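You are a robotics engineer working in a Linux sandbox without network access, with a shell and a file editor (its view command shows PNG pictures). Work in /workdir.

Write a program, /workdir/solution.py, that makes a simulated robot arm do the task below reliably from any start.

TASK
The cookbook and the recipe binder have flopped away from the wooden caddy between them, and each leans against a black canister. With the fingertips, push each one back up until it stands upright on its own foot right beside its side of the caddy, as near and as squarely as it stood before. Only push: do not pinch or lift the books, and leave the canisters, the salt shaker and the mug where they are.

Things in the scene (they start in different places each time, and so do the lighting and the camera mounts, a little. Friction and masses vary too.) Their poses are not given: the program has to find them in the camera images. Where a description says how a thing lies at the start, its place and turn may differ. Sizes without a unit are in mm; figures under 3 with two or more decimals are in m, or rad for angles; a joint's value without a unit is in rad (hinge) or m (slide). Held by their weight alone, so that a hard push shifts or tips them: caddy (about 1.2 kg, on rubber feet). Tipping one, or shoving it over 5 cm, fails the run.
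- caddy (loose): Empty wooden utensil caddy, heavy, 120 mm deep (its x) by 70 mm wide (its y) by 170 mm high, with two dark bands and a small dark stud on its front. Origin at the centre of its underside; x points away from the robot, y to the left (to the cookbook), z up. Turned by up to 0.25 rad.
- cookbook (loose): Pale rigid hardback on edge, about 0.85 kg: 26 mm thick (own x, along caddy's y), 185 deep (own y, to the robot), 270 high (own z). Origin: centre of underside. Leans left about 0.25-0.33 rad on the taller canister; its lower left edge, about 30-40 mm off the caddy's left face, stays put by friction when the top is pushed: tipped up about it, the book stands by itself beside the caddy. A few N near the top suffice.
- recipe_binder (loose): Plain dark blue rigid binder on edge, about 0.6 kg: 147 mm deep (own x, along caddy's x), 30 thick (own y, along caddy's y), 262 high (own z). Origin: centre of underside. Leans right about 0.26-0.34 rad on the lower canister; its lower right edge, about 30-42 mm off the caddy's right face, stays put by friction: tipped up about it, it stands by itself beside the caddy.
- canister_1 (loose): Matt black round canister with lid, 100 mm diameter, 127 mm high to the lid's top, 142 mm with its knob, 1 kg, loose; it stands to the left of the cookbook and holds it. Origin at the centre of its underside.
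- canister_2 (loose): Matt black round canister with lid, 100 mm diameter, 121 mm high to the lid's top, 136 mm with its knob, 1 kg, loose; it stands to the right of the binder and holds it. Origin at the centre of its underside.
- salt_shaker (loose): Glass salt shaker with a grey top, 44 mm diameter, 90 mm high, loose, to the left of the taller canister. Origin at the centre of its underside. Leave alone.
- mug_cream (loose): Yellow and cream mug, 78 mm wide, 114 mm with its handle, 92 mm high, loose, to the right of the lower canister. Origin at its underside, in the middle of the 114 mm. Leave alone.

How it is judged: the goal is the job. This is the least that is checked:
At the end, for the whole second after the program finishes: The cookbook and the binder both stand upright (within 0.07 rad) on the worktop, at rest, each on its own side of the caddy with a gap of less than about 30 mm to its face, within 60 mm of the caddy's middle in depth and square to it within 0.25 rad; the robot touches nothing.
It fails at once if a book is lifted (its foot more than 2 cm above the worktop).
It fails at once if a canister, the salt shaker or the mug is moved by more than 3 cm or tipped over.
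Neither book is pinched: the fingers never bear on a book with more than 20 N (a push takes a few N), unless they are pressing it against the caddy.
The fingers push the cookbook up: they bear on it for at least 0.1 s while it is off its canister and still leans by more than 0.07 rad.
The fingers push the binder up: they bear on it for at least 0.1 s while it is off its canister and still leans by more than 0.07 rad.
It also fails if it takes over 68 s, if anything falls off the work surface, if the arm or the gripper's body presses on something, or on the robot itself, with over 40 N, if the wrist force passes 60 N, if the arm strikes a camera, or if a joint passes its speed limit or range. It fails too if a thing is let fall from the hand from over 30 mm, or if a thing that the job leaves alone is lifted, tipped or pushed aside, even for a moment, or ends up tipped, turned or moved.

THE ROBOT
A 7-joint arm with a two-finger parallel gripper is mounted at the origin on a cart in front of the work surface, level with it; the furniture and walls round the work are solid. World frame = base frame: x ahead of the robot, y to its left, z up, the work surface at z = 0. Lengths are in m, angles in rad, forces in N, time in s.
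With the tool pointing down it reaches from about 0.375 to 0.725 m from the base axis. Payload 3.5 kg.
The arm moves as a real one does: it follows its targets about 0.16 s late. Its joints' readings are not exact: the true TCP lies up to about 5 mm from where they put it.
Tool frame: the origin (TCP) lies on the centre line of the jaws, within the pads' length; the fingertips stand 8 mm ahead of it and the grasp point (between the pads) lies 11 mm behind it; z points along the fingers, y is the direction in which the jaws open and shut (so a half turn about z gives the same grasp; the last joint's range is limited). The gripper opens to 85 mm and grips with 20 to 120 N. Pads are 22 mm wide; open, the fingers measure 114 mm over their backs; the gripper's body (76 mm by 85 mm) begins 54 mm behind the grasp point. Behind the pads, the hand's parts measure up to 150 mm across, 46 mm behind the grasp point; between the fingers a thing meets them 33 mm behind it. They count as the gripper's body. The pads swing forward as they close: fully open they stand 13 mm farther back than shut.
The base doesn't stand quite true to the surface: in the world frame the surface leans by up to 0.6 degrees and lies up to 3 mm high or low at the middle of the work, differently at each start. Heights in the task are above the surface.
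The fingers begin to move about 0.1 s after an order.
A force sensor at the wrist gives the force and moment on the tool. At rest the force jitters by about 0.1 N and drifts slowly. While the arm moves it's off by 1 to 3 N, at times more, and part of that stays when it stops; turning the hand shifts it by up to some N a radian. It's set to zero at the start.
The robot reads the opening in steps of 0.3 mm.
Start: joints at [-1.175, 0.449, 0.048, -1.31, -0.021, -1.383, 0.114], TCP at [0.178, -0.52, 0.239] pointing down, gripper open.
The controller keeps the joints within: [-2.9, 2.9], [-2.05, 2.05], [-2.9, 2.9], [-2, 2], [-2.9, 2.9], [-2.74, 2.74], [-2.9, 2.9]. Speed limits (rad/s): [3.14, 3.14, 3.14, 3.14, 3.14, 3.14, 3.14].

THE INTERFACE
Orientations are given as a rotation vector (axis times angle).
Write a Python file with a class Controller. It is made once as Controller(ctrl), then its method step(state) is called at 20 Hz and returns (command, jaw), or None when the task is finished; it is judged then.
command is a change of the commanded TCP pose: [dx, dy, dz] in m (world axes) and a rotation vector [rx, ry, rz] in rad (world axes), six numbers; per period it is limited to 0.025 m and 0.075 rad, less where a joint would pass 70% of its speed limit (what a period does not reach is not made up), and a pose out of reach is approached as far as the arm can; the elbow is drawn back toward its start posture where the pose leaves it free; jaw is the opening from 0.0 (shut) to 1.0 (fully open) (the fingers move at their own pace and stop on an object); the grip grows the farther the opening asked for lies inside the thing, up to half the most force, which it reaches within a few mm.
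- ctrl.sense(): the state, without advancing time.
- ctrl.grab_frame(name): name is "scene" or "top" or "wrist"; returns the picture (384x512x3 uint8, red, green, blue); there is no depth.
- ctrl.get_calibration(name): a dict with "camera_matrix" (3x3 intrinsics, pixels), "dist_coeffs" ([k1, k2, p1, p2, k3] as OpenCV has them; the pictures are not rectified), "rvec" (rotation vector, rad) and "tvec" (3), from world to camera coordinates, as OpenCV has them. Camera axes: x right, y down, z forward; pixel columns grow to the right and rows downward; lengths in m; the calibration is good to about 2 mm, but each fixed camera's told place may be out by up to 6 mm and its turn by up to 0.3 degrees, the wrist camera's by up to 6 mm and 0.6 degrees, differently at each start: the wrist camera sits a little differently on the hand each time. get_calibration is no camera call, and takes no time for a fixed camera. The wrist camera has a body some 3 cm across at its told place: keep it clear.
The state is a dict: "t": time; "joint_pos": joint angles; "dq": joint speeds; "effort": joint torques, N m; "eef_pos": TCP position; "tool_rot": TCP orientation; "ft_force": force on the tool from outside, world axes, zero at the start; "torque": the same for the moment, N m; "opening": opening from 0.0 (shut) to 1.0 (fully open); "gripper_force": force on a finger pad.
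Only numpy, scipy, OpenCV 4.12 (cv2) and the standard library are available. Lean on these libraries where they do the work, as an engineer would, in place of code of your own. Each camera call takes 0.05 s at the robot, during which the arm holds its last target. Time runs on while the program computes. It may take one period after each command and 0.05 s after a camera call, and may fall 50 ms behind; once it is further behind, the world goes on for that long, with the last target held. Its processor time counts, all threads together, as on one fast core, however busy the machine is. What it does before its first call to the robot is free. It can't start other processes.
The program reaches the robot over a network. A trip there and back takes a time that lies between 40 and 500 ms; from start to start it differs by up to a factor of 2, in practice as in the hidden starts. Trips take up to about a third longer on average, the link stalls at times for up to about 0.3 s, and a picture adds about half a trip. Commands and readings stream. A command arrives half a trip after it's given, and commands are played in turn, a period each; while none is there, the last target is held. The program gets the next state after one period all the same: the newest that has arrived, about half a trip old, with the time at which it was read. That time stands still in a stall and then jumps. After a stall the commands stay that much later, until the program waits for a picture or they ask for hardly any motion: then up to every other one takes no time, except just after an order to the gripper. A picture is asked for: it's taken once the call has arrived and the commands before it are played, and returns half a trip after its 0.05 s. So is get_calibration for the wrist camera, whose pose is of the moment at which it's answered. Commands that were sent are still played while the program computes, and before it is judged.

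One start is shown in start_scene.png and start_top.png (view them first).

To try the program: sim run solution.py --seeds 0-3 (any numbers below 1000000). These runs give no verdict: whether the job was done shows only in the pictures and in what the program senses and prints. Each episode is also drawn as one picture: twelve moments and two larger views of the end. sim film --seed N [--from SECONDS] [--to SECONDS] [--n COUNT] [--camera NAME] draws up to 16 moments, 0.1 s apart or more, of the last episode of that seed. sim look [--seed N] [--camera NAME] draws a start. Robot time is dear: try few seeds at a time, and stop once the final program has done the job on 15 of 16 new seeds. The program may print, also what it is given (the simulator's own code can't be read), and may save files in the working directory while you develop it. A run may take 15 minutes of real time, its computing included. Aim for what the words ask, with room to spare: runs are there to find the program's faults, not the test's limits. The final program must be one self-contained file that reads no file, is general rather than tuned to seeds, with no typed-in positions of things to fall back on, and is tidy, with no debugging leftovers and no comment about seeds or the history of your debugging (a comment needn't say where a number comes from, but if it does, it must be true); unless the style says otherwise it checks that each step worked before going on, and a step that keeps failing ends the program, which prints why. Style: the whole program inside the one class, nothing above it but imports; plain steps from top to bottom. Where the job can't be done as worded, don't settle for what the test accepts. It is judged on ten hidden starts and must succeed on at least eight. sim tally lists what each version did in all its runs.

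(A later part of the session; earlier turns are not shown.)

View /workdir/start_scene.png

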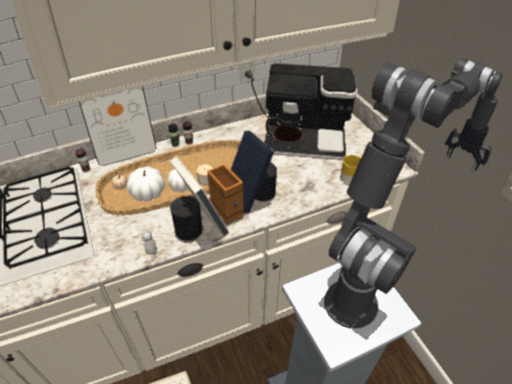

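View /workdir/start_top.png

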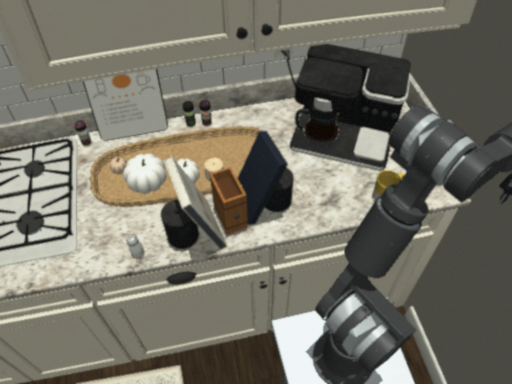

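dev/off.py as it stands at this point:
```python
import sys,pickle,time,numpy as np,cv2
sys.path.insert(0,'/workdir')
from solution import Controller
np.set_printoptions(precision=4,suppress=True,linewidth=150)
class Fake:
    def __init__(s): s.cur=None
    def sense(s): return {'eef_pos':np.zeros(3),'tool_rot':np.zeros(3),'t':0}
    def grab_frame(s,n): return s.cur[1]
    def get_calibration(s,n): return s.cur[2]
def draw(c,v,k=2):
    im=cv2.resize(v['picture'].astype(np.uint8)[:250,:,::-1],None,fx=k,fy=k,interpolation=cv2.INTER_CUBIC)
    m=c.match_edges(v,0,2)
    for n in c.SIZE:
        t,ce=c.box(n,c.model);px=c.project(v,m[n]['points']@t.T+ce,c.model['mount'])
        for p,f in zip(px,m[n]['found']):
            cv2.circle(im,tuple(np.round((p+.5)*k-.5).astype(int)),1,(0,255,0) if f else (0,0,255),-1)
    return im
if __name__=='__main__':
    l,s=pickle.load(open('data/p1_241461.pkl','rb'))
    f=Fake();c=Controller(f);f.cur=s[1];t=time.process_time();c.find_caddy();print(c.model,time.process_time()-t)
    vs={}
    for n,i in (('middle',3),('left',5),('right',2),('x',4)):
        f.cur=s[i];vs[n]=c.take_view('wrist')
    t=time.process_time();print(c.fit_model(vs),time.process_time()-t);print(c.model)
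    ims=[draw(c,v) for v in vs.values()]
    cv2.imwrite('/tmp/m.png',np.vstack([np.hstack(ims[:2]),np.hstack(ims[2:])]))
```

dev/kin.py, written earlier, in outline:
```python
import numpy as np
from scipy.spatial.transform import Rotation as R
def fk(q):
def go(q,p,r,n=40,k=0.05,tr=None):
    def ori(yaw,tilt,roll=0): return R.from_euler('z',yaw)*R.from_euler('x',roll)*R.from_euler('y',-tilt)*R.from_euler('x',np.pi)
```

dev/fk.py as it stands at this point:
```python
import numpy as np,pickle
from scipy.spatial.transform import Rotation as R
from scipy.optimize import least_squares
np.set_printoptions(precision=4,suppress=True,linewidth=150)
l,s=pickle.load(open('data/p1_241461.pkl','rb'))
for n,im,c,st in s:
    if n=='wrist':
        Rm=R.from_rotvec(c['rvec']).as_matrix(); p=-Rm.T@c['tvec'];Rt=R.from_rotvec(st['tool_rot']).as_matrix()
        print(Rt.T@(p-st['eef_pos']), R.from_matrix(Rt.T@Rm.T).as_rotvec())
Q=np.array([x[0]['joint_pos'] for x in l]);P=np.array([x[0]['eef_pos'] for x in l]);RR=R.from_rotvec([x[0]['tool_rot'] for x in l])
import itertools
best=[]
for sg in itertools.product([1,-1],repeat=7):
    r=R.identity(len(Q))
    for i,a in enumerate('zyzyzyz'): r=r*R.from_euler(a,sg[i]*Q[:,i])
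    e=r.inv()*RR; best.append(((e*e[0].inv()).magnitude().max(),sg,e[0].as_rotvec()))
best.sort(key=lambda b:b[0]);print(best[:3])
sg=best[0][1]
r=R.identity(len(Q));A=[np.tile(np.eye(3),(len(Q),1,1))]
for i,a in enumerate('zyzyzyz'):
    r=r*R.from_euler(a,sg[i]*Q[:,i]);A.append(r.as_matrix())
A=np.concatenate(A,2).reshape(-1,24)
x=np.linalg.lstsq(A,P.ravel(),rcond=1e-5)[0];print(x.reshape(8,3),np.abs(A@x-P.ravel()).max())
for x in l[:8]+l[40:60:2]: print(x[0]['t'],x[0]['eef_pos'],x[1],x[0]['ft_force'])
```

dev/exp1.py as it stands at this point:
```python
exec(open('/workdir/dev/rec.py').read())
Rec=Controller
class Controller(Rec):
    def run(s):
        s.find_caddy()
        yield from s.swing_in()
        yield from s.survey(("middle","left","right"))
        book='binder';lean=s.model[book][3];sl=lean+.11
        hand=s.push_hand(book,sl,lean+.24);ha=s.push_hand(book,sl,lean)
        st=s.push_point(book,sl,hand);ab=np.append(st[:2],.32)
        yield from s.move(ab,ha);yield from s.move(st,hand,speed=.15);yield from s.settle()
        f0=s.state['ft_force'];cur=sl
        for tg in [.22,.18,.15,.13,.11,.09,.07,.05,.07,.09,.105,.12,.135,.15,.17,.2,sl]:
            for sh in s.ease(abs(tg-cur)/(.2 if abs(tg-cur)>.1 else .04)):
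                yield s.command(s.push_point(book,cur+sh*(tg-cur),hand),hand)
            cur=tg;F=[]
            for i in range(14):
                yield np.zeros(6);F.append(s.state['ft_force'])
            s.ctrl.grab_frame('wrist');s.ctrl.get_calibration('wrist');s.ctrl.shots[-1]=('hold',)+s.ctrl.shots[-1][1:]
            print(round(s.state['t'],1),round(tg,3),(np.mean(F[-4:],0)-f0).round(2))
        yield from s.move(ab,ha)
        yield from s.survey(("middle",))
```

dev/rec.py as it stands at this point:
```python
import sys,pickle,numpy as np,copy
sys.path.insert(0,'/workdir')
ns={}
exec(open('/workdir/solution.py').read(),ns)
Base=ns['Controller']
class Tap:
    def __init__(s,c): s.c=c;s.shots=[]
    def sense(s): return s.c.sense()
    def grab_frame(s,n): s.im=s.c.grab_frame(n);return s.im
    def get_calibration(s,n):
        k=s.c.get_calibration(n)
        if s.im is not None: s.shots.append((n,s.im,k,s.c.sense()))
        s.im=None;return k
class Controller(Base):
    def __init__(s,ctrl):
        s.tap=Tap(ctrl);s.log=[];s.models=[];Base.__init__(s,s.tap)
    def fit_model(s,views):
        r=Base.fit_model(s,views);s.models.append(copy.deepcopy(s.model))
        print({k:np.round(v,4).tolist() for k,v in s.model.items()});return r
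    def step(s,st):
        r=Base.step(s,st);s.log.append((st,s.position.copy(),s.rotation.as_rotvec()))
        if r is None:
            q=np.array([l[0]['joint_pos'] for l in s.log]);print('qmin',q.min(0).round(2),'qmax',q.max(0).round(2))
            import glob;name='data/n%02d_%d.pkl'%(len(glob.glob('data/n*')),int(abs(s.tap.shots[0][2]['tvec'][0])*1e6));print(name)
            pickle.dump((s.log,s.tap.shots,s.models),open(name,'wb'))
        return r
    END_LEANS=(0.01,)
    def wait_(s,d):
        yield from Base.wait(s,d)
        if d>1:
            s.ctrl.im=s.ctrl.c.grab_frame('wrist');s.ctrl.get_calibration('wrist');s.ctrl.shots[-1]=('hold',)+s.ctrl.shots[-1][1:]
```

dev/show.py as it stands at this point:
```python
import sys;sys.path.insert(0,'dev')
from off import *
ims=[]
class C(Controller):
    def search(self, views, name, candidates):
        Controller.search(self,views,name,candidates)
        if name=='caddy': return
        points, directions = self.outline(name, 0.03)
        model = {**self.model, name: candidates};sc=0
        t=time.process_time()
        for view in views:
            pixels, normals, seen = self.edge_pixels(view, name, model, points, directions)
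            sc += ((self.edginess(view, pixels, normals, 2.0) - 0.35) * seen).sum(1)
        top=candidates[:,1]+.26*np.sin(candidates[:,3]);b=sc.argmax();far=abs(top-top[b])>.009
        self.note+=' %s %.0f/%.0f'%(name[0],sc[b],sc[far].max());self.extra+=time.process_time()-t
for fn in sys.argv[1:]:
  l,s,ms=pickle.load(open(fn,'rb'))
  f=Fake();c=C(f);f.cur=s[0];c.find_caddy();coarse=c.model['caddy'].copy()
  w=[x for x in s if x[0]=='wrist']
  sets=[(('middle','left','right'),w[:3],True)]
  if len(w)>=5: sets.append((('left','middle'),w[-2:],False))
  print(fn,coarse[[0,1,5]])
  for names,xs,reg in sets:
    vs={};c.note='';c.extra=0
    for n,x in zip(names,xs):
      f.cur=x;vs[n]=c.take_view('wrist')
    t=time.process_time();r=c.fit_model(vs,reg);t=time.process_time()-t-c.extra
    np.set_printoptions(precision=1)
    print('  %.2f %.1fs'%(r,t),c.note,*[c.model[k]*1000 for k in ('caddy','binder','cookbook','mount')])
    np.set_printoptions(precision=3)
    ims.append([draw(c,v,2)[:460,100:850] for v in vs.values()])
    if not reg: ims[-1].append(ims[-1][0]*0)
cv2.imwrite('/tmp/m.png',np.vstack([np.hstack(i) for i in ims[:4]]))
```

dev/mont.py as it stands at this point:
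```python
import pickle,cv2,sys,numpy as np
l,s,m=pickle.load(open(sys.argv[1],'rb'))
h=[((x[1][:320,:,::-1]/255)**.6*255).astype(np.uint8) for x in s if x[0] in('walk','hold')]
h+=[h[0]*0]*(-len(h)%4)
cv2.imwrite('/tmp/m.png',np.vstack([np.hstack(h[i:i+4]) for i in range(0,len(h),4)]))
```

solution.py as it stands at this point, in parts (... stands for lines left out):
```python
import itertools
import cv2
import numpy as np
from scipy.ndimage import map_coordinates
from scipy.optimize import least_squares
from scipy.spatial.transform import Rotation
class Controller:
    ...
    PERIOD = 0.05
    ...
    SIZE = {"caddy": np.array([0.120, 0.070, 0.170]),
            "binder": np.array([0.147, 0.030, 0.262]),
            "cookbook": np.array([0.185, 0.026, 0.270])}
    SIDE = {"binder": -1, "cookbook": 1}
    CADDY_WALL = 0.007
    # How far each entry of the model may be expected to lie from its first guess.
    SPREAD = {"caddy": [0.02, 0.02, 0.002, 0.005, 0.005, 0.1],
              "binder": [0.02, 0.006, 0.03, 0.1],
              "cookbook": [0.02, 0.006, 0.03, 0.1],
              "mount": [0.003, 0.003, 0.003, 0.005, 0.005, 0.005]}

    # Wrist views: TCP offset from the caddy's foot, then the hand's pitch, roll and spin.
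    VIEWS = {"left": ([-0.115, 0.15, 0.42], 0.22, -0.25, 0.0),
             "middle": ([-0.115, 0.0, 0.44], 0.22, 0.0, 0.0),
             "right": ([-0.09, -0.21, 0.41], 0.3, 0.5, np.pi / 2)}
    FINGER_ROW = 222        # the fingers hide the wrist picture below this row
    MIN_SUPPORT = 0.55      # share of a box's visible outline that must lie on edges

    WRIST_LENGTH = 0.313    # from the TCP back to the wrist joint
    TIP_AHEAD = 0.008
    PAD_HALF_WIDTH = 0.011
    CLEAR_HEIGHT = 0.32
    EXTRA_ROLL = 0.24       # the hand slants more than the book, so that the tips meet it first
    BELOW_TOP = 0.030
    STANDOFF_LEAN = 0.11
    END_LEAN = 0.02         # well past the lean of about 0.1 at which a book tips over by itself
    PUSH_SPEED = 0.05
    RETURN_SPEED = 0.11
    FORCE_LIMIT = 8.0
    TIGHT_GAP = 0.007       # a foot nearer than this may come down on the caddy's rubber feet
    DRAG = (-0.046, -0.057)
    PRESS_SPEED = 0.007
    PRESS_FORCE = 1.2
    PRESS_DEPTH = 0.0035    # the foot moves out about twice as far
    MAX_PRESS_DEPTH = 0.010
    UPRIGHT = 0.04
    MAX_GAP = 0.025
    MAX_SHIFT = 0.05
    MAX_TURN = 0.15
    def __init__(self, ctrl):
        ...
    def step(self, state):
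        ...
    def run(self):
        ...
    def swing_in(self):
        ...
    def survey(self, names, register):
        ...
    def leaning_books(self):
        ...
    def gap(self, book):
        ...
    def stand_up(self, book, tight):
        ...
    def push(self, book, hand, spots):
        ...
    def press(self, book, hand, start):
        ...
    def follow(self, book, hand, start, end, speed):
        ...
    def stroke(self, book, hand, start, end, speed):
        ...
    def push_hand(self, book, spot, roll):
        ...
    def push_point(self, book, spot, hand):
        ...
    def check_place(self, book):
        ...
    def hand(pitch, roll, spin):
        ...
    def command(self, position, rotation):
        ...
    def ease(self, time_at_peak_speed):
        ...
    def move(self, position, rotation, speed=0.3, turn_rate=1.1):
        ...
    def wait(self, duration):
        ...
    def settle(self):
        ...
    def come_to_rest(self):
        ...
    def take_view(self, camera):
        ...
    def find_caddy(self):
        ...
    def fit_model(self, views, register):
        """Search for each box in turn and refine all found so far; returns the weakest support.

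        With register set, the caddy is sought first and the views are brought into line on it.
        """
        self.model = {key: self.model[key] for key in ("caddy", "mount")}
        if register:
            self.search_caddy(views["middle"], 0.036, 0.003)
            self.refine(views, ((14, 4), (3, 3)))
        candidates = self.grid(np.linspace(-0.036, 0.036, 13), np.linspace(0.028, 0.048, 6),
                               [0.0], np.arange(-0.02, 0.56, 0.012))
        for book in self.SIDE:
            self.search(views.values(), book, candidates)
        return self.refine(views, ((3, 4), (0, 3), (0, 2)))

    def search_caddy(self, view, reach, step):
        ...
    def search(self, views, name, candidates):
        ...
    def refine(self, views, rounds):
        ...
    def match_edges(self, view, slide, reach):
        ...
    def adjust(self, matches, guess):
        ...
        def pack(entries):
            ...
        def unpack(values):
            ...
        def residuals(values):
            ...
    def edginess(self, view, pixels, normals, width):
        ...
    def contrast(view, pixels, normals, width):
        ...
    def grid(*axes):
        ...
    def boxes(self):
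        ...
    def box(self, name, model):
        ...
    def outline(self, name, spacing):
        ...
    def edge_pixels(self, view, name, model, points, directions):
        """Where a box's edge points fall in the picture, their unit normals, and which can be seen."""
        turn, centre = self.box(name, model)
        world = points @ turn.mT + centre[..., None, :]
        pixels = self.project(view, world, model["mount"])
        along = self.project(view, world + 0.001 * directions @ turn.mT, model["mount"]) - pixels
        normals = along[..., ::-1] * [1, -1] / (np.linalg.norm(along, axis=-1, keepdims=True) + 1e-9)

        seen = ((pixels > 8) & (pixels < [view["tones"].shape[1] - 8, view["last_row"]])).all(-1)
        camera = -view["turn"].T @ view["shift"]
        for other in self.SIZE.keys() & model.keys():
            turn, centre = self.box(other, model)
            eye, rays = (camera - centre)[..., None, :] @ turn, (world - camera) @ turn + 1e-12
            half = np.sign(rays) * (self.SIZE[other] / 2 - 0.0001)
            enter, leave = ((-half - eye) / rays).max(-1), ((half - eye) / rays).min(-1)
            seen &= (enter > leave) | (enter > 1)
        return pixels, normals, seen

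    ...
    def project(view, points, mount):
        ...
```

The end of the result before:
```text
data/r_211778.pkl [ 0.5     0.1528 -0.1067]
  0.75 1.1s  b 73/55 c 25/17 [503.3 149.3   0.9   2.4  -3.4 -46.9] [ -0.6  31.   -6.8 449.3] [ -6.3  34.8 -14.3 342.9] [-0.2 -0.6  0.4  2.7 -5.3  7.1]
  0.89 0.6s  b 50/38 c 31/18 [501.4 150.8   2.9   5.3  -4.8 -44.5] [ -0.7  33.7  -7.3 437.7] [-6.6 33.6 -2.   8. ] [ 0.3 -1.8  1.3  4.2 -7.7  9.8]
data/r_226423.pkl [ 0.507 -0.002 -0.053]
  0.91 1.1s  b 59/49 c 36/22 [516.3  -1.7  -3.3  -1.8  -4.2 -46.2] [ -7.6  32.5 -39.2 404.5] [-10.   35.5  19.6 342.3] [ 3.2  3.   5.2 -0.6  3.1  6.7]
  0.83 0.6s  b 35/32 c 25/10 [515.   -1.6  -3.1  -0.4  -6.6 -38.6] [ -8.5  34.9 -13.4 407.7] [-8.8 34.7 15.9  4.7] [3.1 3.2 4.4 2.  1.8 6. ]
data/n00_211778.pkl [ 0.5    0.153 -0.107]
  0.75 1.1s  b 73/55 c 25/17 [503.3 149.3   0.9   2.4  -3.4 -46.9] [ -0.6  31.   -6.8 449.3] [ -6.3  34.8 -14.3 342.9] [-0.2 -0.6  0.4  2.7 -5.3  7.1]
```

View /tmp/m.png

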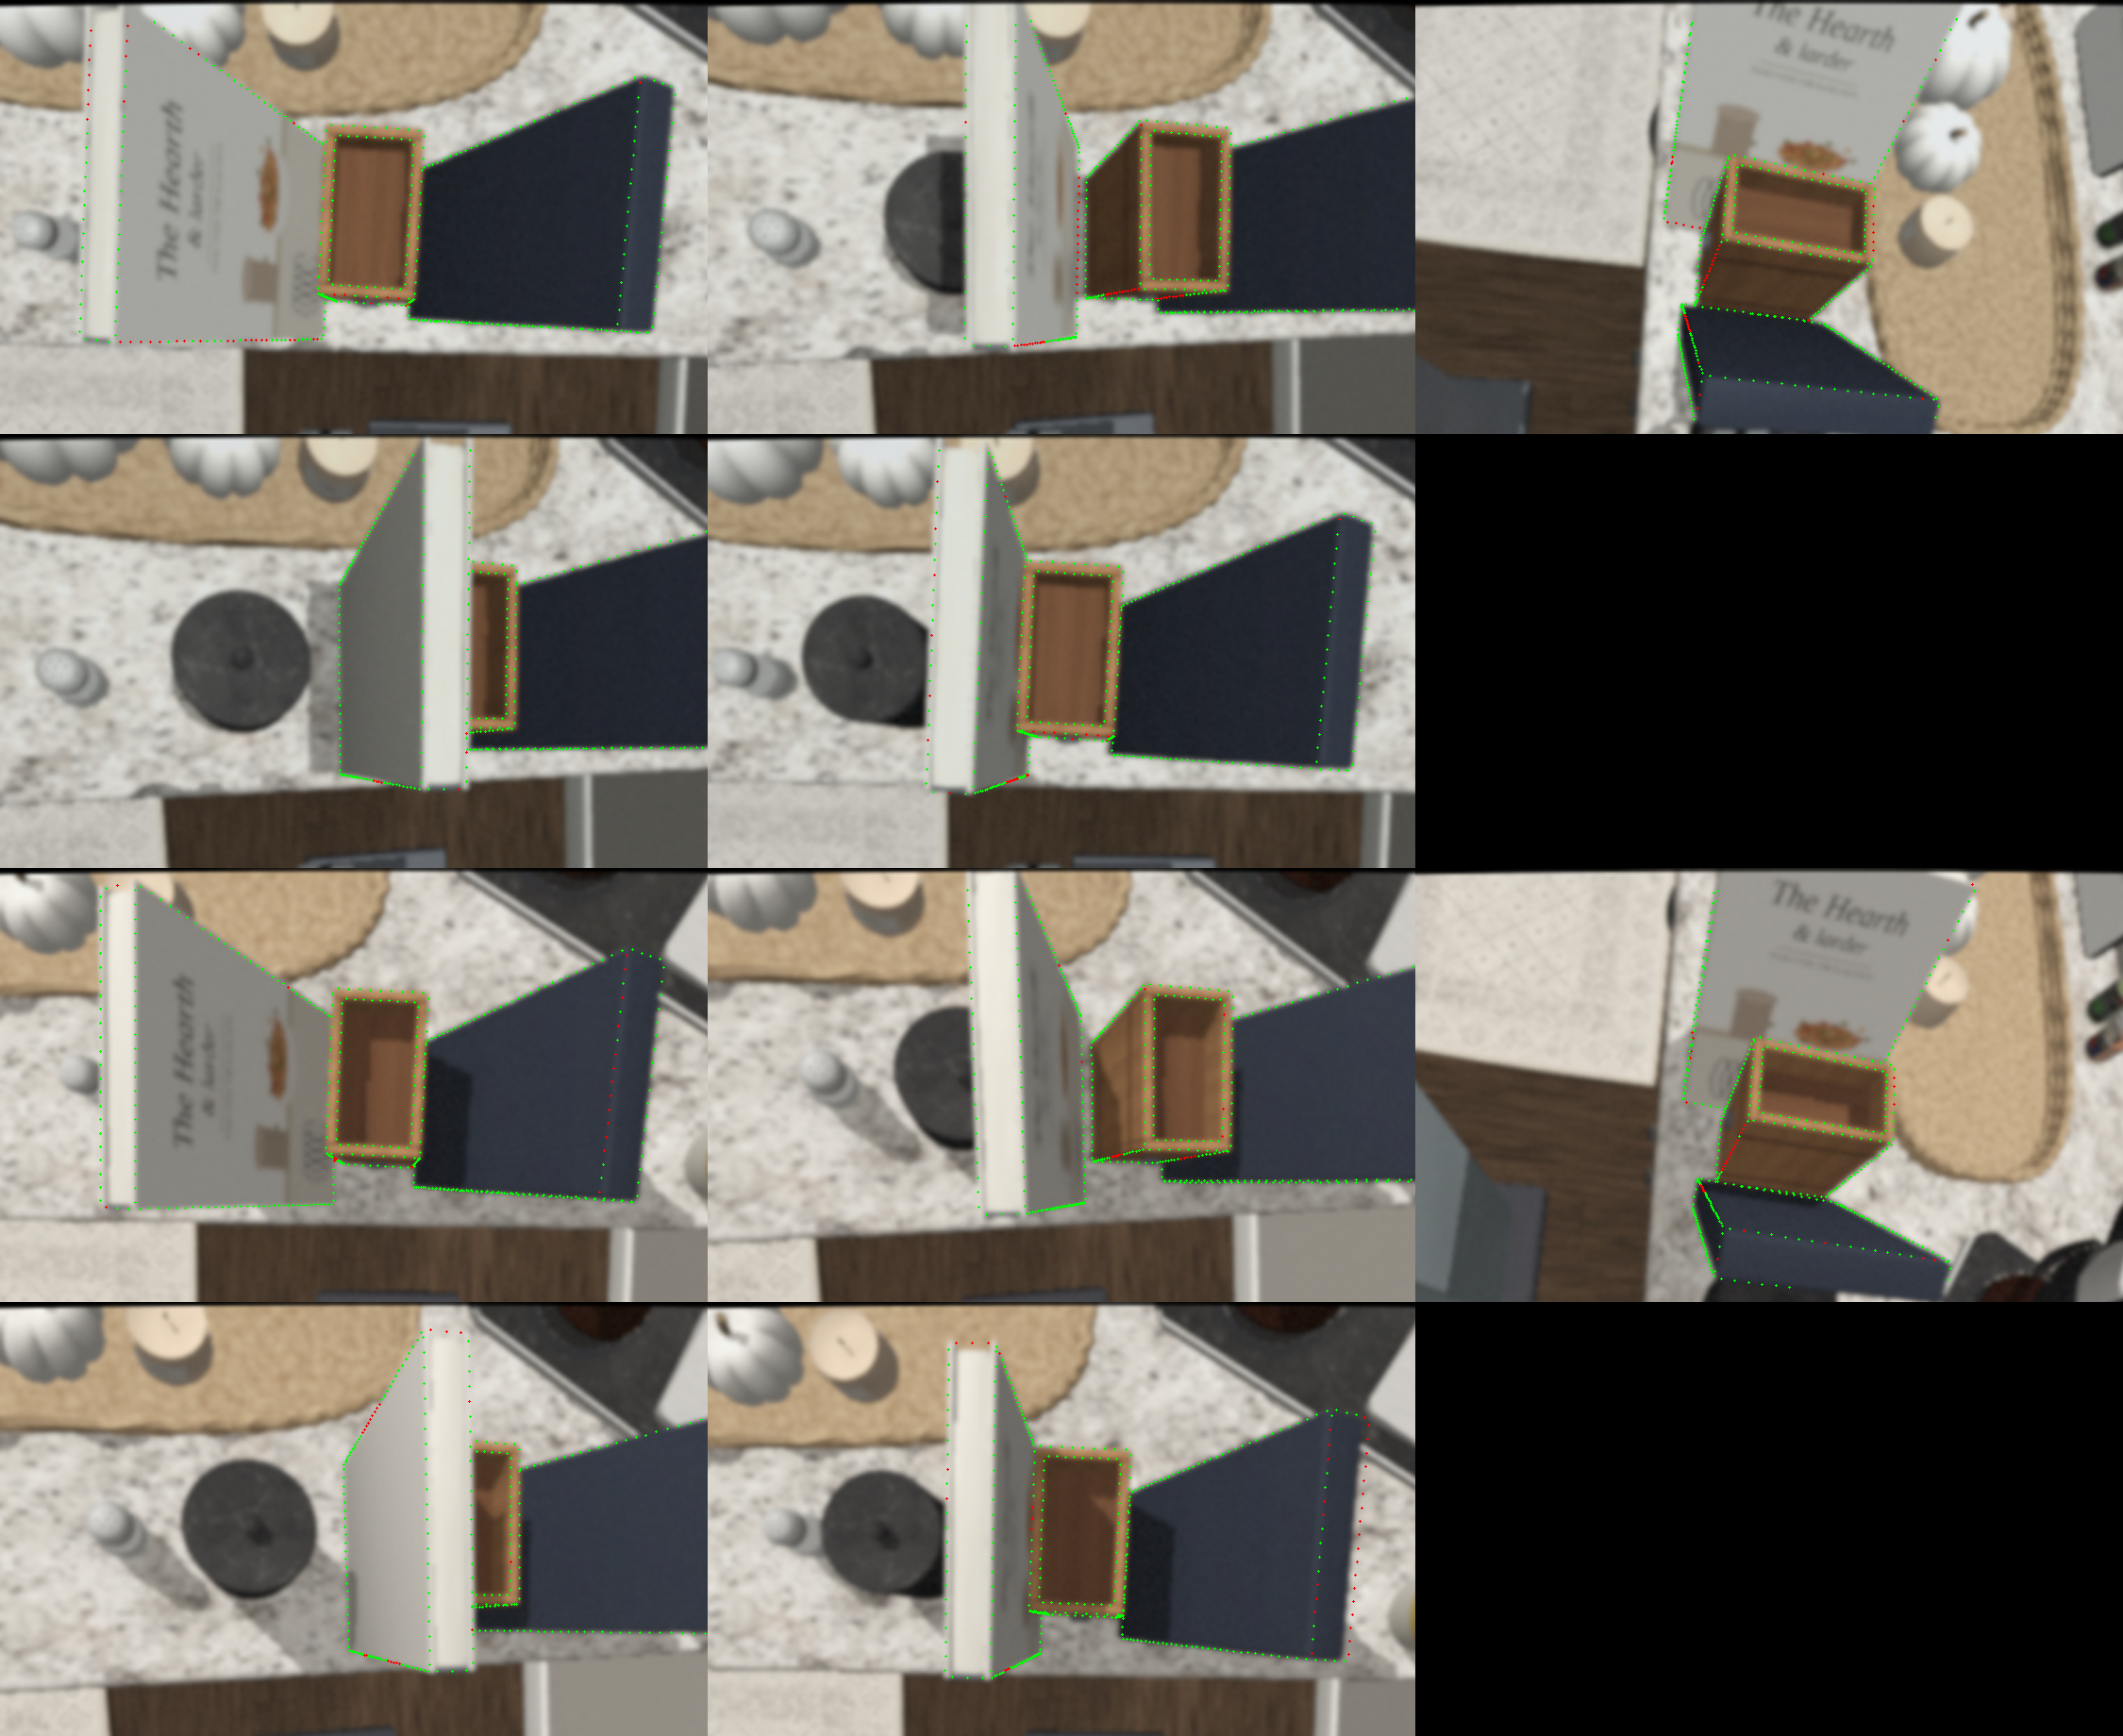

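```bash
cd /workdir; python3 - <<'E'
s=open('solution.py').read()
def rep(a,b):
    global s
    assert s.count(a)==1,a
    s=s.replace(a,b)
rep('''        candidates = self.grid(np.linspace(-0.036, 0.036, 13), np.linspace(0.028, 0.048, 6),
                               [0.0], np.arange(-0.02, 0.56, 0.012))
        for book in self.SIDE:
            self.search(views.values(), book, candidates)
''','''        square = self.grid(np.linspace(-0.036, 0.036, 13), np.linspace(0.028, 0.048, 6),
                           [0.0], np.arange(-0.02, 0.56, 0.012))
        nearby = self.grid([-0.003, 0.0, 0.003], np.linspace(-0.006, 0.006, 5),
                           np.linspace(-0.12, 0.12, 9), np.linspace(-0.04, 0.04, 9))
        for book in self.SIDE:
            self.search(views.values(), book, square)
            self.search(views.values(), book, self.model[book] + nearby)
''')
rep('''        along = self.project(view, world + 0.001 * directions @ turn.mT, model["mount"]) - pixels
        normals = along[..., ::-1] * [1, -1] / (np.linalg.norm(along, axis=-1, keepdims=True) + 1e-9)

        seen = ((pixels > 8) & (pixels < [view["tones"].shape[1] - 8, view["last_row"]])).all(-1)
''','''        along = self.project(view, world + 0.001 * directions @ turn.mT, model["mount"]) - pixels
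        length = np.linalg.norm(along, axis=-1) + 1e-9
        normals = along[..., ::-1] * [1, -1] / length[..., None]

        seen = ((pixels > 8) & (pixels < [view["tones"].shape[1] - 8, view["last_row"]])).all(-1)
        seen &= length > 0.25 * length.max()    # an edge seen end-on says little
''')
rep('''([-0.115, 0.15, 0.42], 0.22,''','''([-0.11, 0.15, 0.42], 0.26,''')
rep('''([-0.115, 0.0, 0.44], 0.22,''','''([-0.11, 0.0, 0.44], 0.26,''')
open('solution.py','w').write(s)
s=open('dev/rec.py').read()
s=s[:s.index('    END_LEANS')].replace('def fit_model(s,views)','def fit_model(s,views,reg)').replace('Base.fit_model(s,views)','Base.fit_model(s,views,reg)')
s=s.replace("print({k:np.round(v,4).tolist() for k,v in s.model.items()})","print({k:np.round(v*1000,1).tolist() for k,v in s.model.items()})")
open('dev/rec.py','w').write(s)
s=open('dev/show.py').read()
s=s.replace("if name=='caddy': return","if name=='caddy' or len(candidates)<2000: return")
open('dev/show.py','w').write(s)
E
OMP_NUM_THREADS=1 python3 dev/show.py data/r_211778.pkl data/r_226423.pkl; sim run dev/rec.py --seeds 1-4
```

```text
data/r_211778.pkl [ 0.5     0.1528 -0.1067]
  0.75 1.4s  b 63/46 c 22/14 [503.1 149.7   0.6   2.6  -2.9 -44.2] [ -0.6  31.2 -11.1 449.4] [ -7.4  27.1 -22.  371.6] [-0.5 -0.6  0.6  2.4 -3.6  6.3]
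  0.96 0.8s  b 49/38 c 21/10 [501.8 151.4   2.6   5.9  -3.1 -39.9] [ -0.4  32.7 -18.6 442.7] [-6.5 33.4 -7.1  8.3] [ 0.2 -1.7  0.8  2.5 -6.1  9.1]
data/r_226423.pkl [ 0.507 -0.002 -0.053]
  0.91 1.3s  b 53/42 c 31/22 [516.   -1.9  -2.5  -0.7  -3.2 -47.8] [ -7.7  32.6 -40.9 404.4] [-10.   27.6  23.3 375.2] [ 2.8  2.4  5.7 -1.6  3.2  5.4]
  0.89 0.8s  b 34/32 c 18/9 [515.2  -1.6  -2.3   0.4  -2.5 -33.8] [ -7.3  34.1 -52.4 400.5] [-8.4 34.8 10.8  5.2] [ 2.8  2.4  5.1 -1.7  2.3  4.4]
seed 1: ran (39.22 s, 2.44 s of it while the program computed)
  peaks (forces smoothed over 0.04 s; joint_speed as a share of its limit): {'wrist_N': 2.66, 'joint_speed': 0.78}
  printed:
    {'caddy': [532.2, 265.3, 2.8, -0.4, 2.6, 216.2], 'mount': [-4.4, 3.2, 2.7, -4.6, -2.7, 1.1], 'binder': [3.1, 30.3, -36.7, 398.3], 'cookbook': [-5.1, 37.4, -10.3, 326.6]}
    10.6 s: binder leans 0.398 rad with a gap of 0 mm; cookbook leans 0.327 rad with a gap of 11 mm; edge support 0.77
    20.9 s: pressed the binder on by 8.1 of 14.9 mm, caddy felt
    {'caddy': [534.1, 262.9, 2.5, 0.8, 1.8, 216.6], 'mount': [-4.3, 3.0, 3.7, -4.7, -4.3, 2.8], 'binder': [0.4, 41.8, -18.7, -23.9], 'cookbook': [-5.7, 34.6, -4.9, 7.5]}
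    36.7 s: binder leans -0.024 rad with a gap of 12 mm; cookbook leans 0.007 rad with a gap of 9 mm; edge support 0.87
    binder: lean -0.024 rad, gap 12 mm, 0 mm off the middle, turned -0.019 rad
    cookbook: lean 0.007 rad, gap 9 mm, -6 mm off the middle, turned -0.005 rad
    Both books stand beside the caddy.
    qmin [-1.18 -0.14 -0.42 -1.73 -0.97 -2.01 -2.48] qmax [ 1.29  0.81  0.6  -0.55  0.82 -0.87  1.09]
    data/n02_238308.pkl
seed 2: ran (43.08 s, 2.49 s of it while the program computed)
  peaks (forces smoothed over 0.04 s; joint_speed as a share of its limit): {'wrist_N': 2.58, 'joint_speed': 0.74}
  printed:
    {'caddy': [528.5, -9.8, -1.1, 4.7, -1.9, 158.9], 'mount': [1.8, 2.2, 5.2, -1.2, 0.4, 6.7], 'binder': [-0.6, 30.5, -8.9, 399.1], 'cookbook': [-11.3, 27.4, -5.7, 365.6]}
    9.5 s: binder leans 0.399 rad with a gap of 1 mm; cookbook leans 0.366 rad with a gap of 1 mm; edge support 0.84
    20.3 s: pressed the binder on by 11.9 of 15.2 mm, caddy felt
    33.2 s: pressed the cookbook on by 15.1 of 16.2 mm, caddy felt
    {'caddy': [528.1, -10.9, -1.5, 4.5, -2.9, 158.3], 'mount': [1.9, 2.7, 4.4, -0.2, 0.6, 6.6], 'binder': [-0.2, 44.7, -2.1, -30.0], 'cookbook': [-9.2, 37.3, 9.1, -4.5]}
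    40.5 s: binder leans -0.030 rad with a gap of 15 mm; cookbook leans -0.004 rad with a gap of 11 mm; edge support 0.86
    binder: lean -0.030 rad, gap 15 mm, -0 mm off the middle, turned -0.002 rad
    cookbook: lean -0.004 rad, gap 11 mm, -9 mm off the middle, turned 0.009 rad
    Both books stand beside the caddy.
    qmin [-1.17 -0.15 -0.4  -1.7  -0.57 -1.84 -2.88] qmax [ 0.91  0.58  0.56 -1.01  0.83 -1.26  0.71]
    data/n05_240003.pkl
seed 3: ran (44.94 s, 2.5 s of it while the program computed)
  peaks (forces smoothed over 0.04 s; joint_speed as a share of its limit): {'wrist_N': 2.7, 'joint_speed': 0.77}
  printed:
    {'caddy': [510.7, 94.6, -1.8, 2.1, -7.0, 30.7], 'mount': [0.1, 1.0, 1.1, 0.2, -5.4, 2.5], 'binder': [8.7, 33.8, -67.0, 368.1], 'cookbook': [-11.0, 30.5, -33.8, 351.8]}
    11.2 s: binder leans 0.368 rad with a gap of 4 mm; cookbook leans 0.352 rad with a gap of 5 mm; edge support 0.83
    21.9 s: pressed the binder on by 12.3 of 18.4 mm, caddy felt
    35.5 s: pressed the cookbook on by 18.6 of 19.3 mm, caddy felt
    {'caddy': [508.9, 94.3, -0.5, 3.3, -8.5, 32.3], 'mount': [0.3, 0.4, 0.8, 2.0, -6.4, 2.9], 'binder': [10.8, 40.2, -0.6, -15.3], 'cookbook': [-11.3, 34.1, 1.2, -0.1]}
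    42.4 s: binder leans -0.015 rad with a gap of 10 mm; cookbook leans -0.000 rad with a gap of 8 mm; edge support 0.92
    binder: lean -0.015 rad, gap 10 mm, 11 mm off the middle, turned -0.001 rad
    cookbook: lean -0.000 rad, gap 8 mm, -11 mm off the middle, turned 0.001 rad
    Both books stand beside the caddy.
    qmin [-1.17 -0.22 -0.74 -1.8  -0.76 -1.74 -2.19] qmax [ 1.15  0.59  0.59 -1.19  0.7  -1.25  0.98]
    data/n04_231409.pkl
seed 4: ran (42.53 s, 2.42 s of it while the program computed)
  peaks (forces smoothed over 0.04 s; joint_speed as a share of its limit): {'wrist_N': 2.52, 'joint_speed': 0.72}
  printed:
    {'caddy': [530.1, 87.0, -0.2, -0.9, 2.3, 156.0], 'mount': [0.9, -2.4, 3.1, -1.0, -2.4, 3.8], 'binder': [-9.1, 33.9, 35.4, 365.3], 'cookbook': [-9.4, 35.6, 6.6, 318.2]}
    11.0 s: binder leans 0.365 rad with a gap of 4 mm; cookbook leans 0.318 rad with a gap of 10 mm; edge support 0.85
    22.7 s: pressed the binder on by 16.8 of 18.6 mm, caddy felt
    {'caddy': [530.7, 87.2, -0.8, -1.8, 2.1, 146.8], 'mount': [1.2, -2.3, 3.7, -1.0, -1.2, 4.5], 'binder': [-8.0, 43.4, 4.8, -25.1], 'cookbook': [-9.5, 34.7, 19.7, -1.4]}
    39.7 s: binder leans -0.025 rad with a gap of 13 mm; cookbook leans -0.001 rad with a gap of 9 mm; edge support 0.90
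    binder: lean -0.025 rad, gap 13 mm, -8 mm off the middle, turned 0.005 rad
    cookbook: lean -0.001 rad, gap 9 mm, -9 mm off the middle, turned 0.020 rad
    Both books stand beside the caddy.
    qmin [-1.18 -0.2  -0.63 -1.66 -0.73 -1.74 -2.45] qmax [ 1.04  0.56  0.58 -1.17  0.69 -1.18  0.95]
    data/n03_239937.pkl
seed 1 drawn, picture: /workdir/pics/film_18_1.png
seed 2 drawn, picture: /workdir/pics/film_18_2.png
seed 3 drawn, picture: /workdir/pics/film_18_3.png
seed 4 drawn, picture: /workdir/pics/film_18_4.png
4 run
```

View /workdir/pics/film_18_2.png

```bash
cd /workdir; cat > dev/logs.py <<'E'
import sys;sys.path.insert(0,'dev')
from off import *
from kin import fk
from scipy.spatial.transform import Rotation as R
out=[]
for fn in sys.argv[1:]:
    l,s,ms=pickle.load(open(fn,'rb'))
    T=np.array([x[0]['t'] for x in l]);Q=np.array([x[0]['joint_pos'] for x in l]);D=np.array([x[0]['dq'] for x in l]);F=np.array([x[0]['ft_force'] for x in l])
    W=np.array([fk(q)[3][5] for q in Q[::4]])
    print(fn,'q7min t',T[Q[:,6].argmin()].round(1),Q[Q[:,6].argmin()].round(2),'fast',sorted({(int(t),int(j)+1) for t,d in zip(T,D) for j in np.where(abs(d)>1.9)[0]}),'wrist xmax',W[:,0].max().round(3))
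    im=np.full((300,1900,3),255,np.uint8)
    for t in range(0,48,2): cv2.line(im,(t*40,0),(t*40,300),(220,220,220));cv2.putText(im,str(t),(t*40,12),0,.4,(0,0,0))
    for j,col in zip(range(7),[(255,0,0),(0,160,0),(0,0,255),(0,160,160),(200,0,200),(160,160,0),(0,0,0)]):
        cv2.polylines(im,[np.c_[T*40,150-Q[:,j]*50].astype(np.int32)],False,col,1)
    out.append(im)
cv2.imwrite('/tmp/m.png',np.vstack(out))
E
python3 dev/logs.py data/n0[2-5]*
```

View /tmp/m.png

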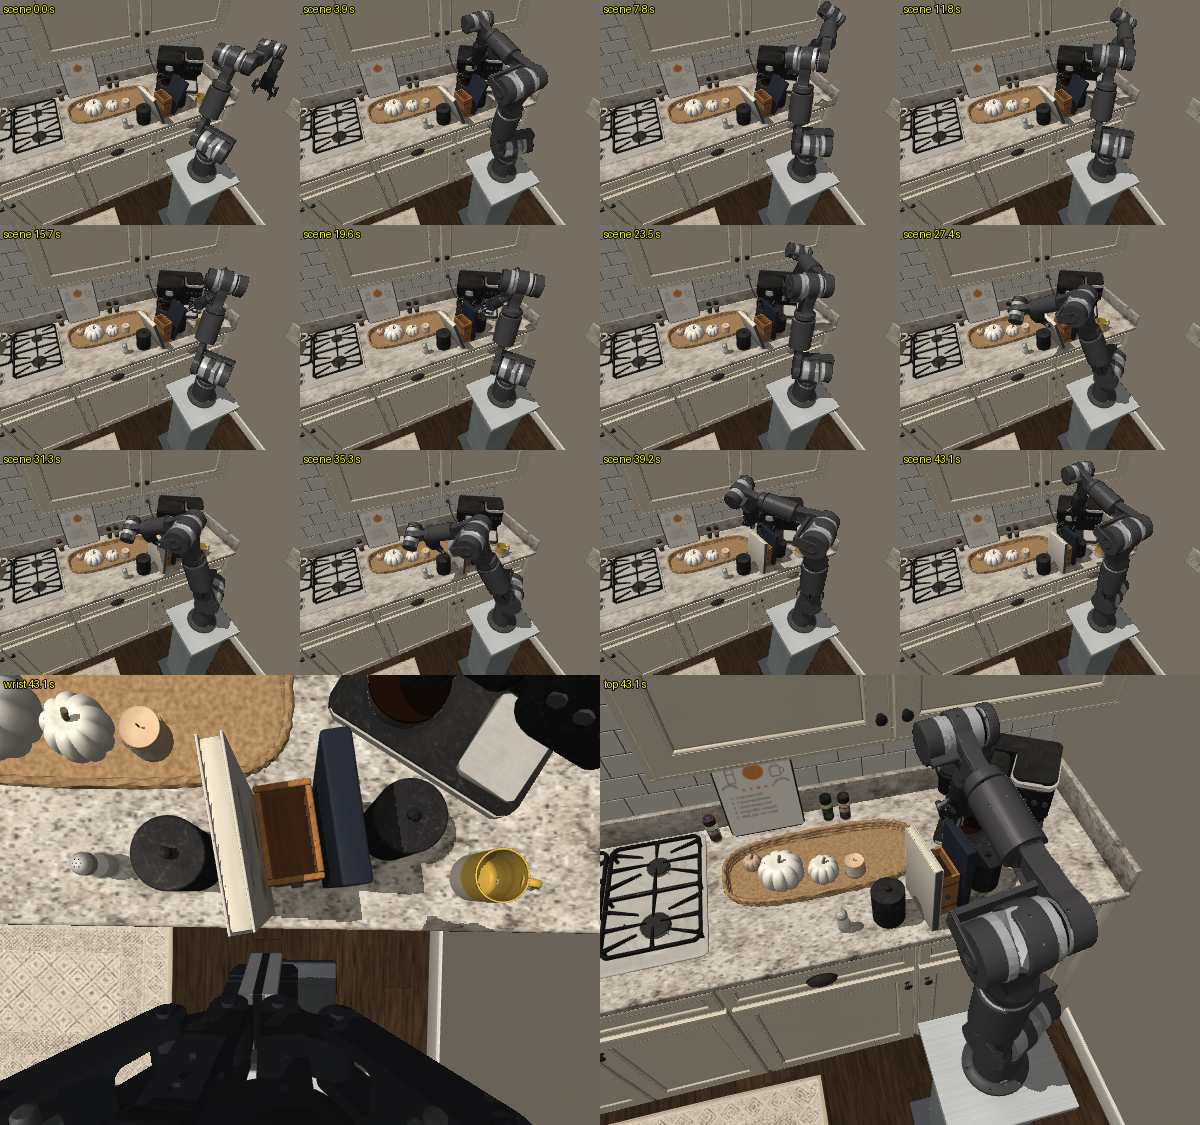

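```text
data/n02_238308.pkl q7min t 14.4 [-0.2   0.41 -0.02 -1.6   0.82 -1.2  -2.48] fast [(8, 7), (9, 7), (24, 7)] wrist xmax 0.464
data/n03_239937.pkl q7min t 15.2 [-0.53  0.52  0.06 -1.39  0.63 -1.44 -2.45] fast [(8, 7)] wrist xmax 0.464
data/n04_231409.pkl q7min t 10.6 [-0.26  0.2  -0.39 -1.27  0.66 -1.74 -2.19] fast [(8, 7)] wrist xmax 0.461
data/n05_240003.pkl q7min t 13.4 [-0.96  0.58  0.3  -1.42  0.73 -1.39 -2.88] fast [(6, 7), (7, 7)] wrist xmax 0.452
```

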